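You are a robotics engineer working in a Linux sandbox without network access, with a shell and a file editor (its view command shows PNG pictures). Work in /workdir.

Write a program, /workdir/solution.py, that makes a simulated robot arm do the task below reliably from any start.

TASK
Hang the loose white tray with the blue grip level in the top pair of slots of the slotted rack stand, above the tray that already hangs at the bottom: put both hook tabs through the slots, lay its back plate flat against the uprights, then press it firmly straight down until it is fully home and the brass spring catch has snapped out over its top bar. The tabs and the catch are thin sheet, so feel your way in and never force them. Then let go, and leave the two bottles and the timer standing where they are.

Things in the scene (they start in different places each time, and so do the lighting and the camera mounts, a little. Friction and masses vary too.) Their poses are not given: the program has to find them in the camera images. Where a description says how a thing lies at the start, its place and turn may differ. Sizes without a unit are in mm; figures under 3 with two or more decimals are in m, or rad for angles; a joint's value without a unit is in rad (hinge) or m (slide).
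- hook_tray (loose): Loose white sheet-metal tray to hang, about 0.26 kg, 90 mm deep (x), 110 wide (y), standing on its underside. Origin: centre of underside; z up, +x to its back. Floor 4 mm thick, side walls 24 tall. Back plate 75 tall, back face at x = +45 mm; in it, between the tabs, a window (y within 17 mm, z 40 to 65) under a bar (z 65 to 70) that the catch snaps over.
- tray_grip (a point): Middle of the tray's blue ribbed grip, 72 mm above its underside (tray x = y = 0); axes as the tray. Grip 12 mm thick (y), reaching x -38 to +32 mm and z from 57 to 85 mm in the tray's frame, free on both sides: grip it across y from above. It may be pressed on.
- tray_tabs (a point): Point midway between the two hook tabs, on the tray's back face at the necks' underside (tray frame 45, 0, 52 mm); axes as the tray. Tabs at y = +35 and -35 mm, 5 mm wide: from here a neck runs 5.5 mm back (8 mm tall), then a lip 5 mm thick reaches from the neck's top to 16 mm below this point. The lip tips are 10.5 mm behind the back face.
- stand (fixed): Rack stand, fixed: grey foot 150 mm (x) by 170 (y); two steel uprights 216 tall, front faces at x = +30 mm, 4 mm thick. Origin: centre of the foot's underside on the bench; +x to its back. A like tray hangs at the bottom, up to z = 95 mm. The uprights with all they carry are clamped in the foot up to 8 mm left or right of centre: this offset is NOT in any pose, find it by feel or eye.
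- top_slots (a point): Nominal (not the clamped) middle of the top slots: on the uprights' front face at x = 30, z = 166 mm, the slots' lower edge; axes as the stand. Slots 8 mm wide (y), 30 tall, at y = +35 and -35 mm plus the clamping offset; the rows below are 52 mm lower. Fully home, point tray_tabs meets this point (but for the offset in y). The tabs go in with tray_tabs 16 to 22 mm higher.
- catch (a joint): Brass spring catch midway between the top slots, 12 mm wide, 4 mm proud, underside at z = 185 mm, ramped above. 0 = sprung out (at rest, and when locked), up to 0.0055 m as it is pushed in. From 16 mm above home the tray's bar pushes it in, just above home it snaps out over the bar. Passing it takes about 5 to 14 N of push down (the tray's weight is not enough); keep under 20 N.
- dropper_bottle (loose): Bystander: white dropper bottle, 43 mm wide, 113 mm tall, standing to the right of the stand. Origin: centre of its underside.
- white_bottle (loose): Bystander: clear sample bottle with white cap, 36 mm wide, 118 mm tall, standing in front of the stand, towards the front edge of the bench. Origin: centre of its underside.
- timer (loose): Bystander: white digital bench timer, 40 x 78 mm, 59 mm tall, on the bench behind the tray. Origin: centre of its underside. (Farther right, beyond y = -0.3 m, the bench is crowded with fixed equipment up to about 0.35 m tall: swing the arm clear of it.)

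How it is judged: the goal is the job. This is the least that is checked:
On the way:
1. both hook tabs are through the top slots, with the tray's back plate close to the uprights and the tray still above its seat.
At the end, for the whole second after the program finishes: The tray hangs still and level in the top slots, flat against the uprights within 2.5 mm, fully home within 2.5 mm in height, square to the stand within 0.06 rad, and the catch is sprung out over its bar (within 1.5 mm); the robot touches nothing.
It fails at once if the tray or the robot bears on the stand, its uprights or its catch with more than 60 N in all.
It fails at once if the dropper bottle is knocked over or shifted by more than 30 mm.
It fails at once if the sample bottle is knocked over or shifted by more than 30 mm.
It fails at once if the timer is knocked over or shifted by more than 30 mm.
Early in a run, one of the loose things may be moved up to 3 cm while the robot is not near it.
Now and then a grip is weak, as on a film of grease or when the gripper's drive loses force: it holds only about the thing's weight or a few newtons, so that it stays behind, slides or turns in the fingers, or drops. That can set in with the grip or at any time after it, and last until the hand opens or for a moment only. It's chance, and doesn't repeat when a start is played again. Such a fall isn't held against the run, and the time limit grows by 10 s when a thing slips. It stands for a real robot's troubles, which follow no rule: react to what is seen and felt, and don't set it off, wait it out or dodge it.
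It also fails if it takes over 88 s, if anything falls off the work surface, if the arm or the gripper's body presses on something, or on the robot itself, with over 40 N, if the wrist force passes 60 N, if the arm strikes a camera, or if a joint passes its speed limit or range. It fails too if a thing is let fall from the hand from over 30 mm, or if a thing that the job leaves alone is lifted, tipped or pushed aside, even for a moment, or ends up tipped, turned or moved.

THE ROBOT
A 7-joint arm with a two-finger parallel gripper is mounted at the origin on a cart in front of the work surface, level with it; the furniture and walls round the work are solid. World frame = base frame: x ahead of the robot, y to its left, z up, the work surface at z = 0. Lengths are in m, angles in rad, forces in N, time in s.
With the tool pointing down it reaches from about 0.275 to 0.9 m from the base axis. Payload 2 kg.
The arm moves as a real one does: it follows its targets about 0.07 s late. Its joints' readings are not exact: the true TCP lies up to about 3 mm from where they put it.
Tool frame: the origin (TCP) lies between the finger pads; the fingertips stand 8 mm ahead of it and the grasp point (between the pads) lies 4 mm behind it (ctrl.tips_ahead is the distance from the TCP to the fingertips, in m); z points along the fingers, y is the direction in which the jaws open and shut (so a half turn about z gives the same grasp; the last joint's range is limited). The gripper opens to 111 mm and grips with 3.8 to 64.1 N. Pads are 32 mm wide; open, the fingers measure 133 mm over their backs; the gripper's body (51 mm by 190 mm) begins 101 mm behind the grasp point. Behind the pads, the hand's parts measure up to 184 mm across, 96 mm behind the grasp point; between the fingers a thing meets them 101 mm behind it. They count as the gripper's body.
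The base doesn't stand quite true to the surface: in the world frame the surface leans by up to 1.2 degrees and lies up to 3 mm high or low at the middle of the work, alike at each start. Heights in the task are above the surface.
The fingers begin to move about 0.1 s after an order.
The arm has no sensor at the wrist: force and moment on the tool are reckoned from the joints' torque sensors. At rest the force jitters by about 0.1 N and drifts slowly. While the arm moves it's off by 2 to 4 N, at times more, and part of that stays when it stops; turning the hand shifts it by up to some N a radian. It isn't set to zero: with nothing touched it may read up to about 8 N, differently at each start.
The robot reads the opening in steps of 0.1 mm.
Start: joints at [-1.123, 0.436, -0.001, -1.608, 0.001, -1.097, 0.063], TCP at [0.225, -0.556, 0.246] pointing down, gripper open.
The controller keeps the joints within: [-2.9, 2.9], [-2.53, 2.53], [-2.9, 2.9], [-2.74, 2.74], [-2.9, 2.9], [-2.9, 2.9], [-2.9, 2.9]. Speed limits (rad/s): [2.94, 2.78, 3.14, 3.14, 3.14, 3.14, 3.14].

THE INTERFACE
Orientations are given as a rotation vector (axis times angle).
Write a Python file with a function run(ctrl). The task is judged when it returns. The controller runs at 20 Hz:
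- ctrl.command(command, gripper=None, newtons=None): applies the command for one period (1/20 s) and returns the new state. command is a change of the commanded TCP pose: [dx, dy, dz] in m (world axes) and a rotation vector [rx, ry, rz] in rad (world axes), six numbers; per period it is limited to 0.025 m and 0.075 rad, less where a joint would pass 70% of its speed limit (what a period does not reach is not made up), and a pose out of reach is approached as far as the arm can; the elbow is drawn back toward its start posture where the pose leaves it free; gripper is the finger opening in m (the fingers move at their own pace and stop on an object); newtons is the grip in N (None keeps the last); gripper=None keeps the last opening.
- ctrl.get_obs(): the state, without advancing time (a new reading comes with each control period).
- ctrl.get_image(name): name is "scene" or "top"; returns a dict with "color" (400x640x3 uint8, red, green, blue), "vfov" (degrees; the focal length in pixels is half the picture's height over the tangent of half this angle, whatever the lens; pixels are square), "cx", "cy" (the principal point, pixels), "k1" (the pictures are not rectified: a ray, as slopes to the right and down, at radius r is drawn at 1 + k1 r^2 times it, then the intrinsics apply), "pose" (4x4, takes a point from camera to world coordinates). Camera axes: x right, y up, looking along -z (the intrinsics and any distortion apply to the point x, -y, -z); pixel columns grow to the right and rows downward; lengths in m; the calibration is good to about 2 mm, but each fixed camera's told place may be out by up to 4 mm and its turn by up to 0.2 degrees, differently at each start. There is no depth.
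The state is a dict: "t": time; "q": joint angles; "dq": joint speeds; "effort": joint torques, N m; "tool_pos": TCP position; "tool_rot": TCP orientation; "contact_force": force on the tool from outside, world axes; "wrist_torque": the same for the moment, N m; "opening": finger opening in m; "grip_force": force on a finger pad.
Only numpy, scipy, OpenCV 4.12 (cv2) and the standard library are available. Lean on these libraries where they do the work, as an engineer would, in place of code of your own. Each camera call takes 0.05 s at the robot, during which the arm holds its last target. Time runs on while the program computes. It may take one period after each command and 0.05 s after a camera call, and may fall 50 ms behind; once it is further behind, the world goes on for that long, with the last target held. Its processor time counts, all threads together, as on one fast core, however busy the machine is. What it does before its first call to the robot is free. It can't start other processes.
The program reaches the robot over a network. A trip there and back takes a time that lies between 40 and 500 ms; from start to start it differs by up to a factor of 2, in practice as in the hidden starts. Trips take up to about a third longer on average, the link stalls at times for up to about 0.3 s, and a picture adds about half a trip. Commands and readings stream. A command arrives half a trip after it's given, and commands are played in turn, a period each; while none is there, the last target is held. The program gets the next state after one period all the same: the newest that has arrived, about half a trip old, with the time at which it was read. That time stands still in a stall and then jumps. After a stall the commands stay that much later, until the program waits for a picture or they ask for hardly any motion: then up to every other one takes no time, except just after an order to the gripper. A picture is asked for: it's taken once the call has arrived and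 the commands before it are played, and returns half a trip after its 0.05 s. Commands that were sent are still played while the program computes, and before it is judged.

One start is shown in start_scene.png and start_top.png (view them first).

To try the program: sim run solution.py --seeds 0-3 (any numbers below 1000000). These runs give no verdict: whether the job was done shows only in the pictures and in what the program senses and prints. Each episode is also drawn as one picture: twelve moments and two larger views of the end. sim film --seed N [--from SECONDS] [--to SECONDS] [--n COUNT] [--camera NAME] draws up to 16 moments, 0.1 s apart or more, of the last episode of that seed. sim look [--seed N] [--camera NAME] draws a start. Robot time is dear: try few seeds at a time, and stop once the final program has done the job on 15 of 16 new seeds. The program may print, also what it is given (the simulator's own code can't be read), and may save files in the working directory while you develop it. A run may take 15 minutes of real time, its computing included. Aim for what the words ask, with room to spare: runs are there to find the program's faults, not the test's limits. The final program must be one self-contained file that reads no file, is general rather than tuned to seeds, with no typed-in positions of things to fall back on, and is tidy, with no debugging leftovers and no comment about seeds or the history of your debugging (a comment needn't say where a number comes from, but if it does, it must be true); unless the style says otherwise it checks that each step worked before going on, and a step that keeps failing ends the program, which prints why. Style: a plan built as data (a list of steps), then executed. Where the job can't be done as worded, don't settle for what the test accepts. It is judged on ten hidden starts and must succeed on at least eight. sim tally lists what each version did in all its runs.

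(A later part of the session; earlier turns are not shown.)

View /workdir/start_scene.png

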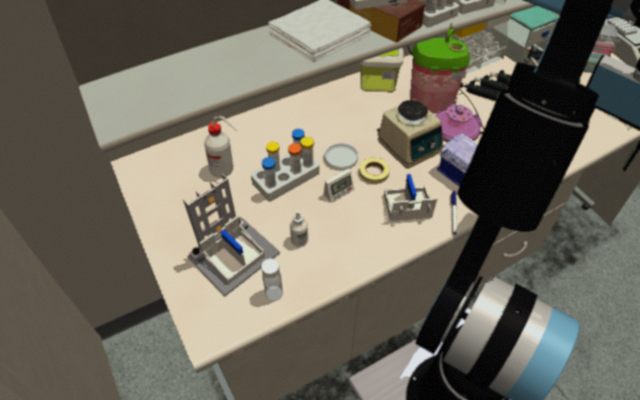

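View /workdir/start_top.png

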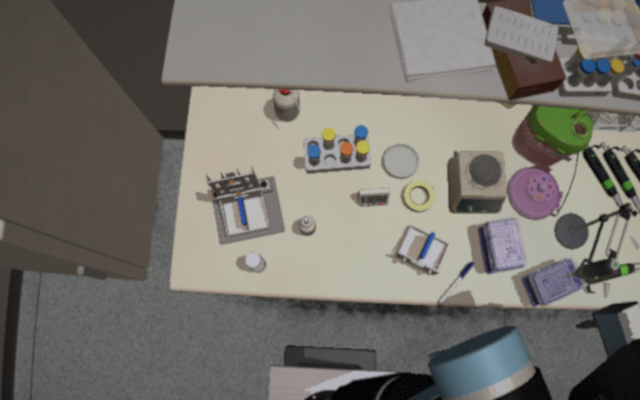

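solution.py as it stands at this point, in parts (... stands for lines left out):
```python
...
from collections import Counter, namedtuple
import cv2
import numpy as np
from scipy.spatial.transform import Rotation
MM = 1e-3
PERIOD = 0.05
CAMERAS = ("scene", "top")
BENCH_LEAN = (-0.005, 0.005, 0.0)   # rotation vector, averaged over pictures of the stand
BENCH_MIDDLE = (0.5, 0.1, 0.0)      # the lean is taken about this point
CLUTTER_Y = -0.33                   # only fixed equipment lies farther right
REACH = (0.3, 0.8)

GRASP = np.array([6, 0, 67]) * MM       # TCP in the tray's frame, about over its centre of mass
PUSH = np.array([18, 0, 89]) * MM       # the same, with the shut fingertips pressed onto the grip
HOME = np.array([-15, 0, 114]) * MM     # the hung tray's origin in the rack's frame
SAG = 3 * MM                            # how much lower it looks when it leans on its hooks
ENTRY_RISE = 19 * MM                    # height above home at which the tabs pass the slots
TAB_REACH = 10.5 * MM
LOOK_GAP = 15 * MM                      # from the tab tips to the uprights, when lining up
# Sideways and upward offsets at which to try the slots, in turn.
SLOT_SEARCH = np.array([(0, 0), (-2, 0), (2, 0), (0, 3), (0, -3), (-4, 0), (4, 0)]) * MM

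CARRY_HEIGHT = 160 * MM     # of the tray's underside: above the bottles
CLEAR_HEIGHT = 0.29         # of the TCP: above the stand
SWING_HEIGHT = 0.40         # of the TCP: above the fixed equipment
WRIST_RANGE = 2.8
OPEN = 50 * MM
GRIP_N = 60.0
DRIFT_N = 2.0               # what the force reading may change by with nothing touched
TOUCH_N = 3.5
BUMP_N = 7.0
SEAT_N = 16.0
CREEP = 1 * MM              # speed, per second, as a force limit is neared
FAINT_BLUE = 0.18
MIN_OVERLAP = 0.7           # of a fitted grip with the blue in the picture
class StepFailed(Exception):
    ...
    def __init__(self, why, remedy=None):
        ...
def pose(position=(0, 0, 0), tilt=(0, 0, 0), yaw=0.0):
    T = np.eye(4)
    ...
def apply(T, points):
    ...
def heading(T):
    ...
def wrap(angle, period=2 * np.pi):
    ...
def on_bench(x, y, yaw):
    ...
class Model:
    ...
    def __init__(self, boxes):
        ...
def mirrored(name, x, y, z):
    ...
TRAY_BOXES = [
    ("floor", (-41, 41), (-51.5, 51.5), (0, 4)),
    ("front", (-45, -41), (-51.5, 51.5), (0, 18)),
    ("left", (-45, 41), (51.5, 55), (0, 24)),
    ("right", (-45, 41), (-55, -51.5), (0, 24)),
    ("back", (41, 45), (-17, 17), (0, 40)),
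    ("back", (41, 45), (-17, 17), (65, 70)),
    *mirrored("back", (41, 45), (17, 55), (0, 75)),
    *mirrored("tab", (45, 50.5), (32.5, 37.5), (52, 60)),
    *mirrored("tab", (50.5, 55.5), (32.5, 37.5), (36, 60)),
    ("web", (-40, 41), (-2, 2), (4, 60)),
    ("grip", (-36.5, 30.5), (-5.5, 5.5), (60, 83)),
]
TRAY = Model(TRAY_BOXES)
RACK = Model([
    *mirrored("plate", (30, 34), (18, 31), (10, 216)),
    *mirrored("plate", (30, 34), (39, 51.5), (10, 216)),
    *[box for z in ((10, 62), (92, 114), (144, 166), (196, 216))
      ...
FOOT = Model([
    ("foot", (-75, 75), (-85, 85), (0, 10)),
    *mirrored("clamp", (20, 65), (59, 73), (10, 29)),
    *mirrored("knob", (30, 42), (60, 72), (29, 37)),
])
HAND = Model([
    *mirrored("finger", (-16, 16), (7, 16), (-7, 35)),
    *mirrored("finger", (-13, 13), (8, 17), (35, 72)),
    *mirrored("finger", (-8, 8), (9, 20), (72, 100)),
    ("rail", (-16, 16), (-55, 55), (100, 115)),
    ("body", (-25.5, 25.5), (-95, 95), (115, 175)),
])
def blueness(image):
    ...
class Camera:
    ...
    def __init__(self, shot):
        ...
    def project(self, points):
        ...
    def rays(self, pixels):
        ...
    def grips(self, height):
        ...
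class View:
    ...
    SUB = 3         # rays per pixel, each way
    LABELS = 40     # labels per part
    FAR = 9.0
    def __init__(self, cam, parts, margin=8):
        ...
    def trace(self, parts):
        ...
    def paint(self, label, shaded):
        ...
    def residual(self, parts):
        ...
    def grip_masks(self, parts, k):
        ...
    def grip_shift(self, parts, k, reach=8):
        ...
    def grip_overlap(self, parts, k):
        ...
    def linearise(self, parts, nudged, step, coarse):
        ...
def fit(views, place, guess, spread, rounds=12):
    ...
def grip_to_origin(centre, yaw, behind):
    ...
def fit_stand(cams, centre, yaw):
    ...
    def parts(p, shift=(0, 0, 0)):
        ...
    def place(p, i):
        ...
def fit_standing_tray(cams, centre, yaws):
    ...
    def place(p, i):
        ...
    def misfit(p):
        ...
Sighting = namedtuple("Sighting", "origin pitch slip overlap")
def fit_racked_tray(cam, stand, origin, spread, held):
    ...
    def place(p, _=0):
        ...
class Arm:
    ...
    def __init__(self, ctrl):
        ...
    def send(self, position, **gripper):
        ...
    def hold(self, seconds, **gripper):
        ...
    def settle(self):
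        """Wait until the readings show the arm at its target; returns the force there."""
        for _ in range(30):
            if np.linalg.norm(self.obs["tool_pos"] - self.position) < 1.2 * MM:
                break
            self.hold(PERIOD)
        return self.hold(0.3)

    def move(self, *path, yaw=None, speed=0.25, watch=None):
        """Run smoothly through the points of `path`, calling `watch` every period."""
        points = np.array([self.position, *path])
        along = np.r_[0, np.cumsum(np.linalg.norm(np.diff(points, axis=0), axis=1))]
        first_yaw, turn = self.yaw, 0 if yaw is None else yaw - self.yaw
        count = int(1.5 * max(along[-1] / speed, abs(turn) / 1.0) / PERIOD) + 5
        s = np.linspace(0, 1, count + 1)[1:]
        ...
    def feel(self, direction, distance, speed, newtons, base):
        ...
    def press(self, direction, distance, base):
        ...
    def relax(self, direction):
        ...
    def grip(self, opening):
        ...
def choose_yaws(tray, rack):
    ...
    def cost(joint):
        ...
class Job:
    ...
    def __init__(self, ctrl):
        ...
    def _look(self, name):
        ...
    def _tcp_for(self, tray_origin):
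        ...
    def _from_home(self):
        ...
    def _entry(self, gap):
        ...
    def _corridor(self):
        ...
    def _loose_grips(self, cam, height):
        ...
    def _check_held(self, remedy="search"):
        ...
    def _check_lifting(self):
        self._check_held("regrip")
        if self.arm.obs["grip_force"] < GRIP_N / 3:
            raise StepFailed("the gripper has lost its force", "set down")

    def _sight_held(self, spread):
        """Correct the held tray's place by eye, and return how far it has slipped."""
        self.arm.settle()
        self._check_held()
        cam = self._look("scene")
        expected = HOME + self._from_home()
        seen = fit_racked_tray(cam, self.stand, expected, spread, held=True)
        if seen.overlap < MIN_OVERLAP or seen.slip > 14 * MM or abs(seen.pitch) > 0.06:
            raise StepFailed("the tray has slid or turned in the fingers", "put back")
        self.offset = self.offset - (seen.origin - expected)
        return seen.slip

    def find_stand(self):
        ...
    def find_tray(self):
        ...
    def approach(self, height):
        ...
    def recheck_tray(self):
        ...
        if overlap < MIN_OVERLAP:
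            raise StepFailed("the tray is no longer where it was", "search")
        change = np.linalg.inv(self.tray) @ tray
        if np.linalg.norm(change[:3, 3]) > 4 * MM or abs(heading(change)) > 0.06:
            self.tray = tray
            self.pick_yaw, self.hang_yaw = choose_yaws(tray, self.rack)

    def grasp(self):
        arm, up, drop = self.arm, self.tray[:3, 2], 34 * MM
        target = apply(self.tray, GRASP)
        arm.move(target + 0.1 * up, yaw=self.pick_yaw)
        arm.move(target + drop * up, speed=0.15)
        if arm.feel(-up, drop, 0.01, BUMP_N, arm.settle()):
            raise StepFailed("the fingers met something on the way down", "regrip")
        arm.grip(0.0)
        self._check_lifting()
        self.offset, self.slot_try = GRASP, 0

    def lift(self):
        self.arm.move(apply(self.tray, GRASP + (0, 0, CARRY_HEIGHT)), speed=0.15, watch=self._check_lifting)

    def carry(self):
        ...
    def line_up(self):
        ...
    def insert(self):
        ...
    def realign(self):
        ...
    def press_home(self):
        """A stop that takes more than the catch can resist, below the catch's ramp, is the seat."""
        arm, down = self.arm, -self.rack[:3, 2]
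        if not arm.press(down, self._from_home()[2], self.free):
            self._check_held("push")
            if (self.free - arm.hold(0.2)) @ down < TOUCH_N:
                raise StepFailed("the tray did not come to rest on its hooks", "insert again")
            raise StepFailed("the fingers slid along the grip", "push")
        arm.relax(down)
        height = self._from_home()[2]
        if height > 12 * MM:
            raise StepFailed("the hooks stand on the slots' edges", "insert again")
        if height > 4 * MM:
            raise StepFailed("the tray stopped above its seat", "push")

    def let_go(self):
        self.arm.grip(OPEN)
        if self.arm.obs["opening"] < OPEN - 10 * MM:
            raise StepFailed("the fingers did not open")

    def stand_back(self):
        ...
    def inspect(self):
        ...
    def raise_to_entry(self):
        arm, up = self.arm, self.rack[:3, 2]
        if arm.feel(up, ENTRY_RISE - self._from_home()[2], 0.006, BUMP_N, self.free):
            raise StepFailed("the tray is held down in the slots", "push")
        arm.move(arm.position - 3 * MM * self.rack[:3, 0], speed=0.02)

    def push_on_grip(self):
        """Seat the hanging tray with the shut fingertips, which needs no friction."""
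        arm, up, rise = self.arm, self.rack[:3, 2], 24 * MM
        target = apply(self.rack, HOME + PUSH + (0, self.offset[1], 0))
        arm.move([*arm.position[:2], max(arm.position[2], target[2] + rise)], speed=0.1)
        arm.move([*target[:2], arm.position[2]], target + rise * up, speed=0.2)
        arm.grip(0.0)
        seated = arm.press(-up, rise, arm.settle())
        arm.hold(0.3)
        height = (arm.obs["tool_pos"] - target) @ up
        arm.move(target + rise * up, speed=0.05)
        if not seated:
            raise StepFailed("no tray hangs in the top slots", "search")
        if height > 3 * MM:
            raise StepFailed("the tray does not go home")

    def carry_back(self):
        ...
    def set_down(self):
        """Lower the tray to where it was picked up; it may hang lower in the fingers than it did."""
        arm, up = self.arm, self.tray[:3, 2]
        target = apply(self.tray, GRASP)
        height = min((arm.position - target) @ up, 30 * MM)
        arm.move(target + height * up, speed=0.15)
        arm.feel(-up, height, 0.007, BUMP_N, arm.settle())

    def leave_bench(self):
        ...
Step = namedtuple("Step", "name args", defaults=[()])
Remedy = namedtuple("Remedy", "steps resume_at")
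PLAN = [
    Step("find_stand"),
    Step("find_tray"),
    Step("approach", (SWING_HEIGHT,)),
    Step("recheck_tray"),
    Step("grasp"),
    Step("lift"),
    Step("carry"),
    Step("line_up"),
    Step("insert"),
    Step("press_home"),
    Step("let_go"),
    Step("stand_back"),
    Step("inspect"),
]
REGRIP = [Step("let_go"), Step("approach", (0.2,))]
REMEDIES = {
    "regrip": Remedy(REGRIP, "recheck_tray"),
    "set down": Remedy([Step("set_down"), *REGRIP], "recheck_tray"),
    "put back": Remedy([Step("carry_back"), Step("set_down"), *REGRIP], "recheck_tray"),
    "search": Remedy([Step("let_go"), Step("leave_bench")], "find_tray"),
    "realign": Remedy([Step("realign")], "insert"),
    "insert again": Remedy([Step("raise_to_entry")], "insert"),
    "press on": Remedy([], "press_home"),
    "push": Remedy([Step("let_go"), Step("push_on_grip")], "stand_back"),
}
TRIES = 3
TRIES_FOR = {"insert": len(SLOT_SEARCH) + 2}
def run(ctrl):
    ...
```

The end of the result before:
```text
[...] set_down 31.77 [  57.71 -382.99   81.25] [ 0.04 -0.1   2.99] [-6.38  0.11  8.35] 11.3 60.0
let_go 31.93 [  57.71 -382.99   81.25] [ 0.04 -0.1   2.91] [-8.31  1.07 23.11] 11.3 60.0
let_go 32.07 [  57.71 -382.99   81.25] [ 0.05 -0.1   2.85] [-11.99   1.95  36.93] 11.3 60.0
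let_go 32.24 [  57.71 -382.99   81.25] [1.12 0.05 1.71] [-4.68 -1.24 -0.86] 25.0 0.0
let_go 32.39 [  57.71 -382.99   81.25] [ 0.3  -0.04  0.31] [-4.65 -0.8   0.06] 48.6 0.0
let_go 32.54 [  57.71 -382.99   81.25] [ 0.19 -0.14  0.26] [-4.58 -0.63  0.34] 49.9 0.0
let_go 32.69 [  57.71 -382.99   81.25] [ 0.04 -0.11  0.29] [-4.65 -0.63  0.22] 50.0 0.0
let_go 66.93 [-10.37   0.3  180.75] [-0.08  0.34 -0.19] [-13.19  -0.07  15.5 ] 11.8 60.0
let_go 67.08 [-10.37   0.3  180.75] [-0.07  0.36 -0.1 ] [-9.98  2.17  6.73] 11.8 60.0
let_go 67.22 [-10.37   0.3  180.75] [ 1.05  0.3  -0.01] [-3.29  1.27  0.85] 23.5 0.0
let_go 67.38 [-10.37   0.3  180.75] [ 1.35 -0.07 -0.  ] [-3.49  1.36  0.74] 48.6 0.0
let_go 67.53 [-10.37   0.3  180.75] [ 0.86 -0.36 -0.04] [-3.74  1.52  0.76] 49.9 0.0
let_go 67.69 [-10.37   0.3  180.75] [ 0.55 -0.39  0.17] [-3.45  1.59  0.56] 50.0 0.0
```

```bash
cd /workdir; python3 - <<'E'
import glob,pickle,numpy as np
out=[]
for f in sorted(glob.glob('data/r_*_*.pkl')):
    L=pickle.load(open(f,'rb'));P=[o for t,p,o in L['log'] if t=='press_home']
    if not P: continue
    z=np.array([o['tool_pos'][2] for o in P]);F=np.array([o['contact_force'][2] for o in P]);F-=F[3];h=(z-z.min())*1e3
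    out.append((round(F[h>3.5].max(),1),round(h[h>3.5][F[h>3.5].argmax()],1),round(np.median(F[(h>1.5)&(h<4)]),1),round(F.max(),1)))
print(np.array(out).T)
E
```

```text
[[ 5.9  9.2  6.4  6.   6.1  7.   5.8  4.8  6.7  5.2  5.2  4.9  8.4  5.2
   5.6  5.8  6.8  4.8  8.   9.6  1.5  4.9  7.2]
 [ 7.9 12.9  7.8  7.5  7.6  7.5  7.5  7.5  7.9  7.5  7.6  7.5  7.5  7.8
   7.5  7.6  7.4  9.5  7.3  3.5  5.   3.5  8.9]
 [ 2.3 11.3  2.3  2.5  1.9  3.1  1.6  1.1  2.9  1.   2.1  0.7  4.3  1.
   0.9  2.1  1.9  0.5  5.1 10.2  1.1  4.7  2.8]
 [19.4 12.5 18.3 18.  16.7 18.2 17.5 17.8 20.8 16.5 19.4 17.1 19.9 17.1
  16.4 18.3 17.3 17.  16.6 10.5  1.5 17.  17.4]]
```

```bash
cd /workdir; python3 - <<'E'
s=open('solution.py').read()
def rep(a,b,new):
    global s
    i=s.index(a);j=s.index(b,i) if b else len(s)
    s=s[:i]+new+s[j:]
def sub(a,b):
    global s
    assert s.count(a)==1,a
    s=s.replace(a,b)
rep('        if height > 12 * MM:','    def let_go','''        if height > 4 * MM:
            self.offset = self.offset + (0, 0, height - LIP_DROP)   # the tray may have slid since it was seen
            raise StepFailed("the tray stopped above its seat, as if on the slots' edges", "insert again")

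''')
sub('TAB_REACH = 10.5 * MM\n','TAB_REACH = 10.5 * MM\nLIP_DROP = 16 * MM\n')
sub('''        if arm.feel(up, ENTRY_RISE - self._from_home()[2], 0.006, BUMP_N, self.free):
''','''        if (arm.feel(up, 3 * MM, 0.0015, BUMP_N, self.free)
                or arm.feel(up, ENTRY_RISE - self._from_home()[2], 0.006, BUMP_N, self.free)):
''')
sub('GRIP_N / 3','0.8 * GRIP_N')
rep('    def grasp(self)','        arm.grip(0.0)','''    def grasp(self):
        """Come down slowly past the heights at which a fingertip could land on the grip or the back plate."""
        arm, up = self.arm, self.tray[:3, 2]
        target = apply(self.tray, GRASP)
        arm.move(target + 0.1 * up, yaw=self.pick_yaw)
        arm.move(target + 31 * MM * up, speed=0.15)
        if arm.feel(-up, 19 * MM, 0.007, BUMP_N, arm.settle()):
            raise StepFailed("the fingers met something on the way down", "regrip")
        arm.move(target, speed=0.05)
''')
sub('arm.feel(-up, height, 0.007, BUMP_N, arm.settle())','arm.feel(-up, height, 0.0045, BUMP_N, arm.settle())')
sub('min((arm.position - target) @ up, 30 * MM)','min((arm.position - target) @ up, 26 * MM)')
open('solution.py','w').write(s)
E
(cat solution.py wrap.py f1.py; echo "MODE='edge'") > x_edge.py; sim run x_edge.py --seeds 25 | grep -v drawn;  cat solution.py wrap.py > x.py;  sim run x.py --seeds 116,123 | grep -v drawn; python3 - <<'E'
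import pickle,glob
for f in ('data/cap_1849952.pkl','data/cap_62681062.pkl'): print(f)
E
```

```text
seed 25: ran (61.03 s, 3.48 s of it while the program computed)
  peaks (forces smoothed over 0.04 s; joint_speed as a share of its limit): {'wrist_N': 19.48, 'joint_speed': 0.26}
  printed:
    data/r_1799221817_12557.pkl
       fit_stand (array([0.591, 0.241]), -0.08, 1.0)
       fit_standing_tray (array([ 0.463, -0.025]), -2.93, 1.0, 2)
       fit_standing_tray (array([ 0.479, -0.039]), -2.93, 1.0, 1)
       fit_racked_tray (array([-14.26 ,  -6.013,  -0.413]), array([ 0.005, 10.772,  1.   ]))
       insert 34.6 [ 1.518 -0.484 18.95 ] F [-6.5 -0.7 -0.9] [0.4 1.  1.8]
       press_home 37.8 [-1.292  0.245 16.   ] F [-3.3 -1.  -0. ] [ 0.8 -0.2 17. ]
    37.8 s, press_home: the tray stopped above its seat, as if on the slots' edges
       insert 44.5 [ 1.546 -0.207 19.118] F [-6.2 -0.2 -0.5] [0.3 0.5 1.4]
       press_home 53.8 [ 1.292 -0.228  0.487] F [-10.2  -0.7  -4.7] [-0.2  1.5 18.1]
       fit_racked_tray (array([ 0.08 , -0.622, -2.718]), array([-0.009,  7.878,  1.   ]))
    The tray hangs in the top slots.
       max q7 2.8806868484129864 min grip 59.900046586990356
1 run
seed 116: ran (56.23 s, 3.82 s of it while the program computed)
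  peaks (forces smoothed over 0.04 s; joint_speed as a share of its limit): {'wrist_N': 17.96, 'joint_speed': 0.51}
  printed:
    data/r_1799221866_1849.pkl
       fit_stand (array([0.535, 0.225]), 0.27, 1.0)
       fit_standing_tray (array([ 0.452, -0.167]), 2.88, 1.0, 2)
       fit_standing_tray (array([ 0.461, -0.153]), 2.88, 1.0, 1)
       fit_racked_tray (array([-7.435, -2.358, -0.023]), array([-0.018,  5.433,  0.99 ]))
       insert 39.9 [ 0.089 -0.215 18.772] F [-7.9 -1.4 -1.7] [0.5 0.3 0.7]
       press_home 49.3 [-0.238 -0.176 -0.673] F [-10.2  -1.8  -4.2] [-3.1 -0.1 17.7]
       fit_racked_tray (array([ 0.071, -0.459, -3.388]), array([-0.015,  4.   ,  1.   ]))
    The tray hangs in the top slots.
       max q7 2.886146670729245 min grip 59.99558866024017
seed 123: ran (56.54 s, 4.61 s of it while the program computed)
  peaks (forces smoothed over 0.04 s; joint_speed as a share of its limit): {'wrist_N': 14.66, 'joint_speed': 0.27}
  printed:
    data/r_1799221866_62681.pkl
       fit_stand (array([0.486, 0.231]), -0.19, 1.0)
       fit_standing_tray (array([ 0.57 , -0.027]), 2.95, 1.0, 2)
       fit_standing_tray (array([ 0.586, -0.031]), 2.96, 1.0, 1)
       fit_racked_tray (array([-10.533,  -1.703,  -0.238]), array([-0.001, 13.268,  1.   ]))
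       insert 31.4 [-14.685  -0.378  18.787] F [-6.7 -1.1 -1.4] [0.9 0.8 0.9]
    31.4 s, insert: the tabs met the uprights, not the slots
       fit_racked_tray (array([ 0.061,  0.33 , -5.224]), array([-0.002,  9.361,  1.   ]))
       insert 38.8 [-0.91  -0.428 19.018] F [-6.2 -0.3 -0.5] [0.5 1.3 1.3]
       press_home 49.8 [-0.955 -0.169 -0.371] F [-6.  -2.4  0.6] [ 2.3  1.6 18. ]
       fit_racked_tray (array([ 0.04 , -0.078, -2.949]), array([-0.006,  0.   ,  1.   ]))
    The tray hangs in the top slots.
       max q7 2.728921738284318 min grip 16.404779255390167
2 run
data/cap_1849952.pkl
data/cap_62681062.pkl
```

```bash
cd /workdir; python3 - <<'E'
import glob,pickle,numpy as np
from scipy.spatial.transform import Rotation as R
o=[]
for f in sorted(glob.glob('data/r_*_*.pkl'))[-14:]:
    L=pickle.load(open(f,'rb'));y=np.arctan2(L['rack'][1,0],L['rack'][0,0])
    e=[min((R.from_rotvec(ob['tool_rot'])*(R.from_rotvec([-.005,.005,0])*R.from_euler('xz',[np.pi,y+k])).inv()).magnitude() for k in (0,np.pi)) for t,_,_,ob in L['img'] if t in('line_up','realign')]
    o+=e
print(np.round(np.array(o)*1e3,1))
s=open('solution.py').read()
def sub(a,b):
    global s
    assert s.count(a)==1,a
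    s=s.replace(a,b)
sub('seen.slip > 14 * MM','seen.slip > 18 * MM')
sub('''            self.hold(PERIOD)
        return self.hold(0.3)
''','''            self.hold(PERIOD)
        force = self.hold(0.3)
        target, rotation = self.position, Rotation.from_rotvec(self.obs["tool_rot"])
        if np.linalg.norm(self.obs["tool_pos"] - target) > 6 * MM or (rotation * self.rotation.inv()).magnitude() > 0.015:
            # Motion that the controller cut short at a joint's limit has to be ordered again.
            self.position, self.rotation = np.array(self.obs["tool_pos"]), rotation
            self.move(target, speed=0.05)
            force = self.hold(0.8)
        return force
''')
open('solution.py','w').write(s)
E
cat solution.py; python3 -m pyflakes solution.py 2>&1 | head; awk 'length>120' solution.py
```

```text
[1.5 0.5 0.6 1.9 1.9 0.7 0.9 0.6 1.1 0.4 0.4 0.6 0.6 0.5 0.7 0.5 0.7]
"""Hang the loose tray in the top slots of the rack stand.

Box models of the stand and the tray are fitted to the two cameras' pictures.
The held tray is then lined up with the slots in those same pictures, so that
the cameras' and the arm's errors cancel, and goes in and down by feel.
The job itself is the list PLAN at the end of the file.
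"""
from collections import Counter, namedtuple

import cv2
import numpy as np
from scipy.spatial.transform import Rotation

MM = 1e-3
PERIOD = 0.05
CAMERAS = ("scene", "top")
BENCH_LEAN = (-0.005, 0.005, 0.0)   # rotation vector, averaged over pictures of the stand
BENCH_MIDDLE = (0.5, 0.1, 0.0)      # the lean is taken about this point

CLUTTER_Y = -0.33                   # only fixed equipment lies farther right
REACH = (0.3, 0.8)

GRASP = np.array([6, 0, 67]) * MM       # TCP in the tray's frame, about over its centre of mass
PUSH = np.array([18, 0, 89]) * MM       # the same, with the shut fingertips pressed onto the grip
HOME = np.array([-15, 0, 114]) * MM     # the hung tray's origin in the rack's frame
SAG = 3 * MM                            # how much lower it looks when it leans on its hooks
ENTRY_RISE = 19 * MM                    # height above home at which the tabs pass the slots
TAB_REACH = 10.5 * MM
LIP_DROP = 16 * MM
LOOK_GAP = 15 * MM                      # from the tab tips to the uprights, when lining up
# Sideways and upward offsets at which to try the slots, in turn.
SLOT_SEARCH = np.array([(0, 0), (-2, 0), (2, 0), (0, 3), (0, -3), (-4, 0), (4, 0)]) * MM

CARRY_HEIGHT = 160 * MM     # of the tray's underside: above the bottles
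CLEAR_HEIGHT = 0.29         # of the TCP: above the stand
SWING_HEIGHT = 0.40         # of the TCP: above the fixed equipment
WRIST_RANGE = 2.8

OPEN = 50 * MM
GRIP_N = 60.0
DRIFT_N = 2.0               # what the force reading may change by with nothing touched
TOUCH_N = 3.5
BUMP_N = 7.0
SEAT_N = 16.0
CREEP = 1 * MM              # speed, per second, as a force limit is neared
FAINT_BLUE = 0.18
MIN_OVERLAP = 0.7           # of a fitted grip with the blue in the picture


class StepFailed(Exception):
    """A step did not work; `remedy` is a key of REMEDIES, or None to just try it again."""

    def __init__(self, why, remedy=None):
        super().__init__(why)
        self.remedy = remedy


# ---------------------------------------------------------------- geometry

def pose(position=(0, 0, 0), tilt=(0, 0, 0), yaw=0.0):
    T = np.eye(4)
    T[:3, :3] = cv2.Rodrigues(np.float64(tilt))[0] @ cv2.Rodrigues(np.float64([0, 0, yaw]))[0]
    T[:3, 3] = position
    return T


def apply(T, points):
    return np.asarray(points) @ T[:3, :3].T + T[:3, 3]


def heading(T):
    return np.arctan2(T[1, 0], T[0, 0])


def wrap(angle, period=2 * np.pi):
    return (angle + period / 2) % period - period / 2


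def on_bench(x, y, yaw):
    """Pose of a thing that stands on the bench."""
    z = np.cross(BENCH_LEAN, np.subtract((x, y, 0), BENCH_MIDDLE))[2]
    return pose((x, y, z), BENCH_LEAN, yaw)


# ---------------------------------------------------------------- box models

class Model:
    """Boxes (surface name, x range, y range, z range), in mm."""

    def __init__(self, boxes):
        names = sorted({box[0] for box in boxes})
        self.surfaces = [names.index(box[0]) for box in boxes]
        self.grip = names.index("grip") if "grip" in names else None
        self.bounds = np.array([box[1:] for box in boxes]) * MM
        self.corners = self.bounds[:, np.arange(3), list(np.ndindex(2, 2, 2))]


def mirrored(name, x, y, z):
    return [(name, x, y, z), (name, x, (-y[1], -y[0]), z)]


TRAY_BOXES = [
    ("floor", (-41, 41), (-51.5, 51.5), (0, 4)),
    ("front", (-45, -41), (-51.5, 51.5), (0, 18)),
    ("left", (-45, 41), (51.5, 55), (0, 24)),
    ("right", (-45, 41), (-55, -51.5), (0, 24)),
    ("back", (41, 45), (-17, 17), (0, 40)),
    ("back", (41, 45), (-17, 17), (65, 70)),
    *mirrored("back", (41, 45), (17, 55), (0, 75)),
    *mirrored("tab", (45, 50.5), (32.5, 37.5), (52, 60)),
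    *mirrored("tab", (50.5, 55.5), (32.5, 37.5), (36, 60)),
    ("web", (-40, 41), (-2, 2), (4, 60)),
    ("grip", (-36.5, 30.5), (-5.5, 5.5), (60, 83)),
]
TRAY = Model(TRAY_BOXES)
RACK = Model([
    *mirrored("plate", (30, 34), (18, 31), (10, 216)),
    *mirrored("plate", (30, 34), (39, 51.5), (10, 216)),
    *[box for z in ((10, 62), (92, 114), (144, 166), (196, 216))
      for box in mirrored("plate", (30, 34), (31, 39), z)],
    *mirrored("plate", (34, 51), (18, 19), (10, 216)),
    *mirrored("plate", (34, 51), (50.5, 51.5), (10, 216)),
    *[("plate", (31, 34), (-18, 18), z) for z in ((72, 110), (145, 158), (175, 213))],
    *[("catch", (26, 30), (-6, 6), z) for z in ((81, 96), (185, 200))],
    *[(name, np.add(x, -15), y, np.add(z, 10)) for name, x, y, z in TRAY_BOXES],
])
FOOT = Model([
    ("foot", (-75, 75), (-85, 85), (0, 10)),
    *mirrored("clamp", (20, 65), (59, 73), (10, 29)),
    *mirrored("knob", (30, 42), (60, 72), (29, 37)),
])
HAND = Model([
    *mirrored("finger", (-16, 16), (7, 16), (-7, 35)),
    *mirrored("finger", (-13, 13), (8, 17), (35, 72)),
    *mirrored("finger", (-8, 8), (9, 20), (72, 100)),
    ("rail", (-16, 16), (-55, 55), (100, 115)),
    ("body", (-25.5, 25.5), (-95, 95), (115, 175)),
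])


# ---------------------------------------------------------------- vision

def blueness(image):
    r, _, b = cv2.split(image)
    return (b - r) / (b + r + 20) * (b > 35)


class Camera:
    """One picture with its calibration."""

    def __init__(self, shot):
        self.image = shot["color"].astype(np.float32)
        f = 0.5 * self.image.shape[0] / np.tan(np.radians(shot["vfov"]) / 2)
        self.K = np.array([[f, 0, shot["cx"]], [0, f, shot["cy"]], [0, 0, 1]])
        self.k1 = shot["k1"]
        self.axes = shot["pose"][:3, :3] * [1, -1, -1]
        self.origin = shot["pose"][:3, 3].copy()

    def project(self, points):
        c = (points - self.origin) @ self.axes
        s = c[..., :2] / c[..., 2:]
        return s * (1 + self.k1 * (s ** 2).sum(-1, keepdims=True)) * self.K[0, 0] + self.K[:2, 2]

    def rays(self, pixels):
        s = cv2.undistortPoints(np.float64(pixels).reshape(-1, 1, 2), self.K, np.array([self.k1, 0, 0, 0]))
        return (np.c_[s[:, 0], np.ones(len(s))] @ self.axes.T).reshape(*pixels.shape[:-1], 3)

    def grips(self, height):
        """(centre, direction) of every blue bar that could be a tray's grip at this height."""
        blue = blueness(self.image)
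        _, labels, stats, _ = cv2.connectedComponentsWithStats(np.uint8(blue > FAINT_BLUE))
        area = stats[:, cv2.CC_STAT_AREA]
        found = []
        for i in np.flatnonzero((area > 40) & (area < 600)):
            blob = labels == i
            rays = self.rays(np.argwhere(blob)[:, ::-1])
            points = (self.origin + rays * (height - self.origin[2]) / rays[:, 2:])[:, :2]
            variance, axes = np.linalg.eigh(np.cov(points.T))
            width, length = np.sqrt(12 * np.abs(variance))
            centre = points.mean(0)
            is_bar = 0.05 < length < 0.11 and width < 0.55 * length
            is_vivid = np.mean((blue[blob] > 1.5 * FAINT_BLUE) & (self.image[blob][:, 2] > 65)) > 0.15
            if is_bar and is_vivid and REACH[0] < np.hypot(*centre) < REACH[1] and centre[1] > CLUTTER_Y:
                found.append((centre, np.arctan2(axes[1, 1], axes[0, 1])))
        return found


class View:
    """The window of a picture round some (model, pose) parts, and their drawing in it."""

    SUB = 3         # rays per pixel, each way
    LABELS = 40     # labels per part
    FAR = 9.0

    def __init__(self, cam, parts, margin=8):
        self.cam = cam
        uv = np.vstack([cam.project(apply(T, model.corners.reshape(-1, 3))) for model, T in parts])
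        size = np.array(cam.image.shape[1::-1])
        self.corner = np.clip(uv.min(0) - margin, 0, size - margin).astype(int)
        end = np.clip(uv.max(0) + margin, self.corner + margin, size).astype(int)
        window = cam.image[self.corner[1]:end[1], self.corner[0]:end[0]]
        self.blue = blueness(window)
        self.image = np.dstack([window, 250 * np.maximum(self.blue, 0)])    # shadows barely touch this channel
        self.rays = np.float32(cam.rays(np.dstack(np.meshgrid(*map(np.arange, self.corner, end)))))
        self.fine_rays = cv2.resize(self.rays, None, fx=self.SUB, fy=self.SUB)

    def trace(self, parts):
        """Which face each fine ray meets first (0 for none), and at what depth."""
        depth = np.full(self.fine_rays.shape[:2], self.FAR, np.float32)
        label = np.zeros(depth.shape, np.uint8)
        for k, (model, T) in enumerate(parts):
            eye = (self.cam.origin - T[:3, 3]) @ T[:3, :3]
            inverse = [1 / (c + 1e-9) for c in cv2.split(cv2.transform(self.fine_rays, T[:3, :3].T))]
            uv = (self.cam.project(apply(T, model.corners)) - self.corner + 0.5) * self.SUB
            spans = np.maximum(np.c_[uv.min(1) - 1, uv.max(1) + 2], 0).astype(int)
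            boxes = np.float32(model.bounds - eye[:, None])
            for surface, box, (u0, v0, u1, v1) in zip(model.surfaces, boxes, spans):
                at = np.s_[v0:v1, u0:u1]
                slabs = [(lo * c[at], hi * c[at]) for (lo, hi), c in zip(box, inverse)]
                near = [np.minimum(*slab) for slab in slabs]
                enter = np.max(near, 0)
                leave = np.min([np.maximum(*slab) for slab in slabs], 0)
                hit = (enter < leave) & (enter < depth[at] - 1e-5)
                face = np.where(enter == near[2], 2, enter == near[1])
                depth[at][hit] = enter[hit]
                label[at][hit] = 1 + self.LABELS * k + 3 * surface + face[hit]
        return label, depth

    def paint(self, label, shaded):
        """Draw the faces in the colours that suit the picture best, evenly or shaded like it."""
        size = self.image.shape[1::-1]
        cover = np.array([
            cv2.GaussianBlur(cv2.resize(np.float32(label == i), size, interpolation=cv2.INTER_AREA), (5, 5), 0.9)
            for i in np.flatnonzero(np.bincount(label.ravel()))])
        A = cover.reshape(len(cover), -1).T
        pixels = self.image.reshape(len(A), -1)
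        mean = pixels.mean(0)
        colours = mean + np.linalg.solve(A.T @ A + 0.05 * np.eye(len(cover)), A.T @ (pixels - mean))
        drawing = np.float32(A @ colours).reshape(self.image.shape)
        if shaded:
            rest = self.image - drawing
            for share in cover:
                w = share ** 3
                local = cv2.blur(cv2.blur(np.dstack([rest * w[..., None], w]), (7, 7)), (7, 7))
                drawing += local[..., :-1] * (share / (local[..., -1] + 0.01))[..., None]
        return drawing

    def residual(self, parts):
        return np.abs(self.image - self.paint(self.trace(parts)[0], shaded=True)).mean()

    def grip_masks(self, parts, k):
        """The pixels where part k's grip is drawn, and those of its top face."""
        face = self.trace(parts)[0][1::self.SUB, 1::self.SUB].astype(int) - 1 - self.LABELS * k
        drawn = face // 3 == parts[k][0].grip
        return drawn, drawn & (face % 3 == 2)

    def grip_shift(self, parts, k, reach=8):
        """The shift, in pixels, that lays part k's grip best on the blue in the picture."""
        drawn = np.float32(self.grip_masks(parts, k)[0])[reach:-reach, reach:-reach]
        match = cv2.matchTemplate(np.clip(self.blue, 0, 2 * FAINT_BLUE), drawn, cv2.TM_CCORR)
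        return np.subtract(cv2.minMaxLoc(match)[3], reach)

    def grip_overlap(self, parts, k):
        """How well part k's grip and the blue blobs it touches cover each other, to a pixel.
        Only its top has to show blue: the ribbed sides can be too dark."""
        drawn, top = self.grip_masks(parts, k)
        blobs = cv2.connectedComponents(np.uint8(self.blue > FAINT_BLUE))[1]
        seen = np.isin(blobs, blobs[drawn]) & (blobs > 0)
        if not (seen.any() and top.any()):
            return 0.0
        return min(cv2.dilate(np.uint8(a), None)[b].mean() for a, b in ((drawn, seen), (seen, top)))

    def linearise(self, parts, nudged, step, coarse):
        """Robustly weighted colour errors and their Jacobian; `nudged` holds the parts
        as they lie with each parameter in turn raised by `step`."""
        label, depth = self.trace(parts)
        drawing = self.paint(label, shaded=not coarse)
        error = self.image - drawing
        if coarse:
            drawing, error = (cv2.GaussianBlur(a, (0, 0), 1.5) for a in (drawing, error))
        kernel = np.ones((4 * self.SUB,) * 2, np.uint8)
        depth = cv2.erode(depth, kernel)[1::self.SUB, 1::self.SUB]
        label = cv2.dilate(label, kernel)[1::self.SUB, 1::self.SUB]
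        use = depth < self.FAR
        points = self.cam.origin + self.rays[use] * depth[use][:, None]
        owner = (label[use] - 1) // self.LABELS
        moves = np.array([[T2 @ np.linalg.inv(T) for (_, T), (_, T2) in zip(parts, other)] for other in nudged])
        moved = np.empty((len(nudged), *points.shape))
        for k in range(len(parts)):
            moved[:, owner == k] = [apply(T, points[owner == k]) for T in moves[:, k]]
        flow = np.moveaxis(self.cam.project(moved) - self.cam.project(points), 0, -1) / step
        slope = np.stack([cv2.Sobel(drawing, -1, *d, ksize=1, scale=0.5)[use] for d in ((1, 0), (0, 1))], -1)
        weight = 1 / (80 * np.sqrt(1 + (error[use] ** 2).mean(1, keepdims=True) / 12 ** 2))
        return (error[use] * weight).ravel(), -((slope * weight[..., None]) @ flow).reshape(-1, len(nudged))


def fit(views, place, guess, spread, rounds=12):
    """Gauss-Newton fit of the parameters of place(parameters, view number) -> parts,
    with a normal prior of the given spread round the guess."""
    guess, stiffness, step = np.float64(guess), np.float64(spread) ** -2, 1e-4
    p = guess.copy()
    for k in range(rounds):
        H, g = np.diag(stiffness), stiffness * (guess - p)
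        for i, view in enumerate(views):
            nudged = [place(p + d, i) for d in step * np.eye(len(p))]
            error, J = view.linearise(place(p, i), nudged, step, coarse=k < rounds // 3)
            H += J.T @ J
            g += J.T @ error
        p += 1.3 * np.linalg.solve(H, g)    # the shading absorbs part of each error, so overstep
    return p


def grip_to_origin(centre, yaw, behind):
    return [*(centre + behind * np.array([np.cos(yaw), np.sin(yaw)])), yaw]


def fit_stand(cams, centre, yaw):
    """The foot and the rack on it, from the place of the bottom tray's grip.
    Also returns each camera's apparent shift, and the grip overlap."""
    def parts(p, shift=(0, 0, 0)):
        foot = pose(shift) @ on_bench(*p[:3])
        return [(FOOT, foot), (RACK, foot @ pose((0, p[3], 0)))]

    def place(p, i):
        return parts(p, p[4 + 3 * i:7 + 3 * i])

    guess = grip_to_origin(centre, yaw, 18 * MM) + [0] * 7
< truncated lines 329-463 >
...ening < before and self.obs["grip_force"] > 0.5)
            if arrived and abs(self.obs["opening"] - before) < 0.3 * MM:
                break


def choose_yaws(tray, rack):
    """Hand yaws for picking and for hanging: of the two ways round to grasp, the one that
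    keeps the last joint in range. A little beyond its range, the closing fingers turn the tray."""
    ahead = np.array([np.arctan2(y, x) + 0.04 / np.hypot(x, y) for x, y in (tray[:2, 3], rack[:2, 3])])

    def cost(joint):
        pick, hang = np.abs(joint)
        return 20 * max(pick - WRIST_RANGE, 0) + 1000 * (hang > WRIST_RANGE) + hang

    joint = min((wrap(ahead - [heading(tray), heading(rack)] - flip) for flip in (0, np.pi)), key=cost)
    return ahead - np.clip(joint, -WRIST_RANGE, WRIST_RANGE)


# ---------------------------------------------------------------- steps

class Job:
    """What is known so far. Each public method is a step, and raises StepFailed if it did not work."""

    def __init__(self, ctrl):
        self.ctrl = ctrl
        self.arm = Arm(ctrl)
        self.park = np.array([*self.arm.position[:2], SWING_HEIGHT])
        self.shifts = np.zeros((len(CAMERAS), 3))   # make both cameras agree on the stand
        self.stand = self.rack = self.tray = None
        self.pick_yaw = self.hang_yaw = None
        self.offset = GRASP     # TCP reading less the held tray's origin, in the rack's frame
        self.free = None        # force reading with the held tray touching nothing
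        self.slot_try = 0

    def _look(self, name):
        cam = Camera(self.ctrl.get_image(name))
        cam.origin -= self.shifts[CAMERAS.index(name)]
        return cam

    def _tcp_for(self, tray_origin):
        return apply(self.rack, tray_origin + self.offset)

    def _from_home(self):
        """Where the held tray is, from its home, in the rack's axes."""
        return apply(np.linalg.inv(self.rack), self.ctrl.get_obs()["tool_pos"]) - self.offset - HOME

    def _entry(self, gap):
        """TCP position with the tab tips `gap` in front of the slots."""
        return self._tcp_for(HOME + (-TAB_REACH - gap, 0, ENTRY_RISE) + (0, *SLOT_SEARCH[self.slot_try]))

    def _corridor(self):
        """TCP positions beside the stand and in front of it, where the tray clears the uprights."""
        return [self._tcp_for(np.array([x, y, CARRY_HEIGHT])) for x, y in ((-0.06, -0.14), (-0.052, 0))]

    def _loose_grips(self, cam, height):
        return [grip for grip in cam.grips(height) if np.linalg.norm(grip[0] - self.rack[:2, 3]) > 0.1]

    def _check_held(self, remedy="search"):
        if not 9 * MM < self.arm.obs["opening"] < 15 * MM:
            raise StepFailed("the tray's grip is not between the fingers", remedy)

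    def _check_lifting(self):
        self._check_held("regrip")
        if self.arm.obs["grip_force"] < 0.8 * GRIP_N:
            raise StepFailed("the gripper has lost its force", "set down")

    def _sight_held(self, spread):
        """Correct the held tray's place by eye, and return how far it has slipped."""
        self.arm.settle()
        self._check_held()
        cam = self._look("scene")
        expected = HOME + self._from_home()
        seen = fit_racked_tray(cam, self.stand, expected, spread, held=True)
        if seen.overlap < MIN_OVERLAP or seen.slip > 18 * MM or abs(seen.pitch) > 0.06:
            raise StepFailed("the tray has slid or turned in the fingers", "put back")
        self.offset = self.offset - (seen.origin - expected)
        return seen.slip

    def find_stand(self):
        cams = [self._look(name) for name in CAMERAS]
        grips = cams[1].grips(0.093)
        if not grips:
            raise StepFailed("no tray's grip is in view")
        centre, yaw = max(grips, key=lambda grip: grip[0][1])
        stand, shifts, overlap = fit_stand(cams, centre, wrap(yaw, np.pi))
        if overlap < MIN_OVERLAP:
            raise StepFailed("the stand does not fit the pictures")
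        self.stand, self.rack, self.shifts = stand, stand[1][1], shifts

    def find_tray(self):
        scene, top = (self._look(name) for name in CAMERAS)
        fits = []
        for centre, yaw in self._loose_grips(top, 0.083):
            in_both = any(np.linalg.norm(other - centre) < 0.03 for other, _ in scene.grips(0.074))
            tray, overlap = fit_standing_tray([scene, top] if in_both else [top], centre, (yaw, yaw + np.pi))
            fits.append((overlap + in_both, tray, overlap))
        _, tray, overlap = max(fits, key=lambda found: found[0], default=(0, None, 0))
        if overlap < MIN_OVERLAP:
            raise StepFailed("no loose tray is standing upright on the bench")
        self.tray = tray
        self.pick_yaw, self.hang_yaw = choose_yaws(tray, self.rack)

    def approach(self, height):
        """Go to a place near the tray from which the arm does not hide it from the scene camera."""
        arm = self.arm
        x, y = self.tray[:2, 3]
        lookout = np.array([x, max(y, 0.4 * y), 0.2])
        arm.hold(PERIOD, gripper=OPEN, newtons=GRIP_N)
        arm.move([*arm.position[:2], height], speed=0.35)
        arm.move([*lookout[:2], height], lookout, yaw=self.pick_yaw, speed=0.35)

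    def recheck_tray(self):
        """The tray may have been moved while the hand was on its way."""
        self.arm.settle()
        cam = self._look("scene")
        near = [c for c, _ in self._loose_grips(cam, 0.074) if np.linalg.norm(c - self.tray[:2, 3]) < 0.06]
        tray, overlap = fit_standing_tray([cam], near[0], [heading(self.tray)]) if near else (None, 0)
        if overlap < MIN_OVERLAP:
            raise StepFailed("the tray is no longer where it was", "search")
        change = np.linalg.inv(self.tray) @ tray
        if np.linalg.norm(change[:3, 3]) > 4 * MM or abs(heading(change)) > 0.06:
            self.tray = tray
            self.pick_yaw, self.hang_yaw = choose_yaws(tray, self.rack)

    def grasp(self):
        """Come down slowly past the heights at which a fingertip could land on the grip or the back plate."""
        arm, up = self.arm, self.tray[:3, 2]
        target = apply(self.tray, GRASP)
        arm.move(target + 0.1 * up, yaw=self.pick_yaw)
        arm.move(target + 31 * MM * up, speed=0.15)
        if arm.feel(-up, 19 * MM, 0.007, BUMP_N, arm.settle()):
            raise StepFailed("the fingers met something on the way down", "regrip")
        arm.move(target, speed=0.05)
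        arm.grip(0.0)
        self._check_lifting()
        self.offset, self.slot_try = GRASP, 0

    def lift(self):
        self.arm.move(apply(self.tray, GRASP + (0, 0, CARRY_HEIGHT)), speed=0.15, watch=self._check_lifting)

    def carry(self):
        beside, before = self._corridor()
        self.arm.move(beside, yaw=self.hang_yaw, watch=self._check_held)
        self.arm.move(before, speed=0.2, watch=self._check_held)
        self.arm.move(self._entry(LOOK_GAP), speed=0.1, watch=self._check_held)

    def line_up(self):
        """One camera gives no depth, so this leans on the tray's height as the arm reckons it."""
        slip = self._sight_held(spread=(4 * MM, 5 * MM, 1 * MM))
        self.arm.move(self._entry(5 * MM + slip), speed=0.05)

    def insert(self):
        """Feel forward until the back plate lies on the uprights."""
        arm, inward = self.arm, self.rack[:3, 0]
        self.free = arm.settle()
        touched = arm.feel(inward, 7 * MM - min(self._from_home()[0], 0), 0.004, TOUCH_N, self.free)
        if touched:
            arm.relax(inward)
        self._check_held()
        if not touched:
            # Either the tray has come up short, or the uprights have pushed it back in the fingers.
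            self._sight_held(spread=(6 * MM, 2 * MM, 1 * MM))
            if abs(self._from_home()[0]) > 3 * MM:
                raise StepFailed("the uprights were not felt")
        if self._from_home()[0] < -TAB_REACH / 2:
            raise StepFailed("the tabs met the uprights, not the slots", "realign")

    def realign(self):
        """The tabs' touch has given the depth: look again with that, then try the next offset."""
        self.offset = self.offset + (self._from_home()[0] + TAB_REACH, 0, 0)
        self.arm.move(self.arm.position - 3 * MM * self.rack[:3, 0], speed=0.03)
        if self.slot_try == 0:
            before = self._from_home()
            self._sight_held(spread=(0.3 * MM, 3 * MM, 4 * MM))
            _, dy, dz = np.abs(self._from_home() - before)
            self.slot_try = int(dy < 0.8 * MM and dz < 2 * MM)
        elif self.slot_try + 1 < len(SLOT_SEARCH):
            self.slot_try += 1
        else:
            raise StepFailed("the slots cannot be found", "put back")
        self.arm.move(self._entry(2.5 * MM), speed=0.03)

    def press_home(self):
        """A stop that takes more than the catch can resist, below the catch's ramp, is the seat."""
        arm, down = self.arm, -self.rack[:3, 2]
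        if not arm.press(down, self._from_home()[2], self.free):
            self._check_held("push")
            if (self.free - arm.hold(0.2)) @ down < TOUCH_N:
                raise StepFailed("the tray did not come to rest on its hooks", "insert again")
            raise StepFailed("the fingers slid along the grip", "push")
        arm.relax(down)
        height = self._from_home()[2]
        if height > 4 * MM:
            self.offset = self.offset + (0, 0, height - LIP_DROP)   # the tray may have slid since it was seen
            raise StepFailed("the tray stopped above its seat, as if on the slots' edges", "insert again")

    def let_go(self):
        self.arm.grip(OPEN)
        if self.arm.obs["opening"] < OPEN - 10 * MM:
            raise StepFailed("the fingers did not open")

    def stand_back(self):
        """Leave the hung tray, to where the hand neither hides nor shades it."""
        self.arm.move([*self.arm.position[:2], CLEAR_HEIGHT], speed=0.15)
        self.arm.move(apply(self.rack, (-0.06, -0.2, CLEAR_HEIGHT + 0.04)))

    def inspect(self):
        self.arm.settle()
        seen = fit_racked_tray(self._look("scene"), self.stand, HOME, (0.5 * MM, 2 * MM, 10 * MM), held=False)
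        if seen.overlap < MIN_OVERLAP or abs(seen.origin[2] + SAG - HOME[2]) > 4 * MM:
            raise StepFailed("the tray is not seen at home in the top slots", "push")

    # The steps below are only used to put a failure right.

    def raise_to_entry(self):
        arm, up = self.arm, self.rack[:3, 2]
        if (arm.feel(up, 3 * MM, 0.0015, BUMP_N, self.free)
                or arm.feel(up, ENTRY_RISE - self._from_home()[2], 0.006, BUMP_N, self.free)):
            raise StepFailed("the tray is held down in the slots", "push")
        arm.move(arm.position - 3 * MM * self.rack[:3, 0], speed=0.02)

    def push_on_grip(self):
        """Seat the hanging tray with the shut fingertips, which needs no friction."""
        arm, up, rise = self.arm, self.rack[:3, 2], 24 * MM
        target = apply(self.rack, HOME + PUSH + (0, self.offset[1], 0))
        arm.move([*arm.position[:2], max(arm.position[2], target[2] + rise)], speed=0.1)
        arm.move([*target[:2], arm.position[2]], target + rise * up, speed=0.2)
        arm.grip(0.0)
        seated = arm.press(-up, rise, arm.settle())
        arm.hold(0.3)
        height = (arm.obs["tool_pos"] - target) @ up
        arm.move(target + rise * up, speed=0.05)
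        if not seated:
            raise StepFailed("no tray hangs in the top slots", "search")
        if height > 3 * MM:
            raise StepFailed("the tray does not go home")

    def carry_back(self):
        arm, inward = self.arm, self.rack[:3, 0]
        beside, before = self._corridor()
        if self._from_home()[0] > -TAB_REACH - 5 * MM:
            if arm.feel(-inward, self._from_home()[0] + TAB_REACH + 5 * MM, 0.004, TOUCH_N, arm.settle()):
                arm.feel(inward, 8 * MM, 0.004, TOUCH_N, self.free)
                raise StepFailed("the tray is hooked in the slots", "press on")
        arm.move(before, speed=0.1, watch=self._check_held)
        arm.move(beside, watch=self._check_held)
        arm.move(apply(self.tray, GRASP + (0, 0, CARRY_HEIGHT)), yaw=self.pick_yaw, watch=self._check_held)

    def set_down(self):
        """Lower the tray to where it was picked up; it may hang lower in the fingers than it did."""
        arm, up = self.arm, self.tray[:3, 2]
        target = apply(self.tray, GRASP)
        height = min((arm.position - target) @ up, 26 * MM)
        arm.move(target + height * up, speed=0.15)
        arm.feel(-up, height, 0.0045, BUMP_N, arm.settle())

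    def leave_bench(self):
        """Swing back to above the starting place, from where both cameras see the whole bench."""
        arm = self.arm
        arm.move([*arm.position[:2], SWING_HEIGHT], speed=0.3)
        arm.move([0.45, min(arm.position[1], 0), SWING_HEIGHT], self.park, speed=0.4,
                 yaw=np.arctan2(self.park[1], self.park[0]))
        arm.settle()


# ---------------------------------------------------------------- plan

Step = namedtuple("Step", "name args", defaults=[()])
Remedy = namedtuple("Remedy", "steps resume_at")

PLAN = [
    Step("find_stand"),
    Step("find_tray"),
    Step("approach", (SWING_HEIGHT,)),
    Step("recheck_tray"),
    Step("grasp"),
    Step("lift"),
    Step("carry"),
    Step("line_up"),
    Step("insert"),
    Step("press_home"),
    Step("let_go"),
    Step("stand_back"),
    Step("inspect"),
]

REGRIP = [Step("let_go"), Step("approach", (0.2,))]
REMEDIES = {
    "regrip": Remedy(REGRIP, "recheck_tray"),
    "set down": Remedy([Step("set_down"), *REGRIP], "recheck_tray"),
    "put back": Remedy([Step("carry_back"), Step("set_down"), *REGRIP], "recheck_tray"),
    "search": Remedy([Step("let_go"), Step("leave_bench")], "find_tray"),
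    "realign": Remedy([Step("realign")], "insert"),
    "insert again": Remedy([Step("raise_to_entry")], "insert"),
    "press on": Remedy([], "press_home"),
    "push": Remedy([Step("let_go"), Step("push_on_grip")], "stand_back"),
}

TRIES = 3
TRIES_FOR = {"insert": len(SLOT_SEARCH) + 2}


def run(ctrl):
    cv2.setNumThreads(1)
    job = Job(ctrl)
    failures = Counter()
    todo = list(PLAN)
    while todo:
        step = todo.pop(0)
        try:
            getattr(job, step.name)(*step.args)
        except StepFailed as failure:
            failures[step.name] += 1
            print(f"{ctrl.get_obs()['t']:.1f} s, {step.name}: {failure}")
            if failures[step.name] >= TRIES_FOR.get(step.name, TRIES):
                print(f"Giving up: {step.name} keeps failing.")
                return
            if failure.remedy is None:
                todo.insert(0, step)
            else:
                remedy = REMEDIES[failure.remedy]
                todo = remedy.steps + PLAN[[s.name for s in PLAN].index(remedy.resume_at):]
    print("The tray hangs in the top slots.")
        if np.linalg.norm(self.obs["tool_pos"] - target) > 6 * MM or (rotation * self.rotation.inv()).magnitude() > 0.015:
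```

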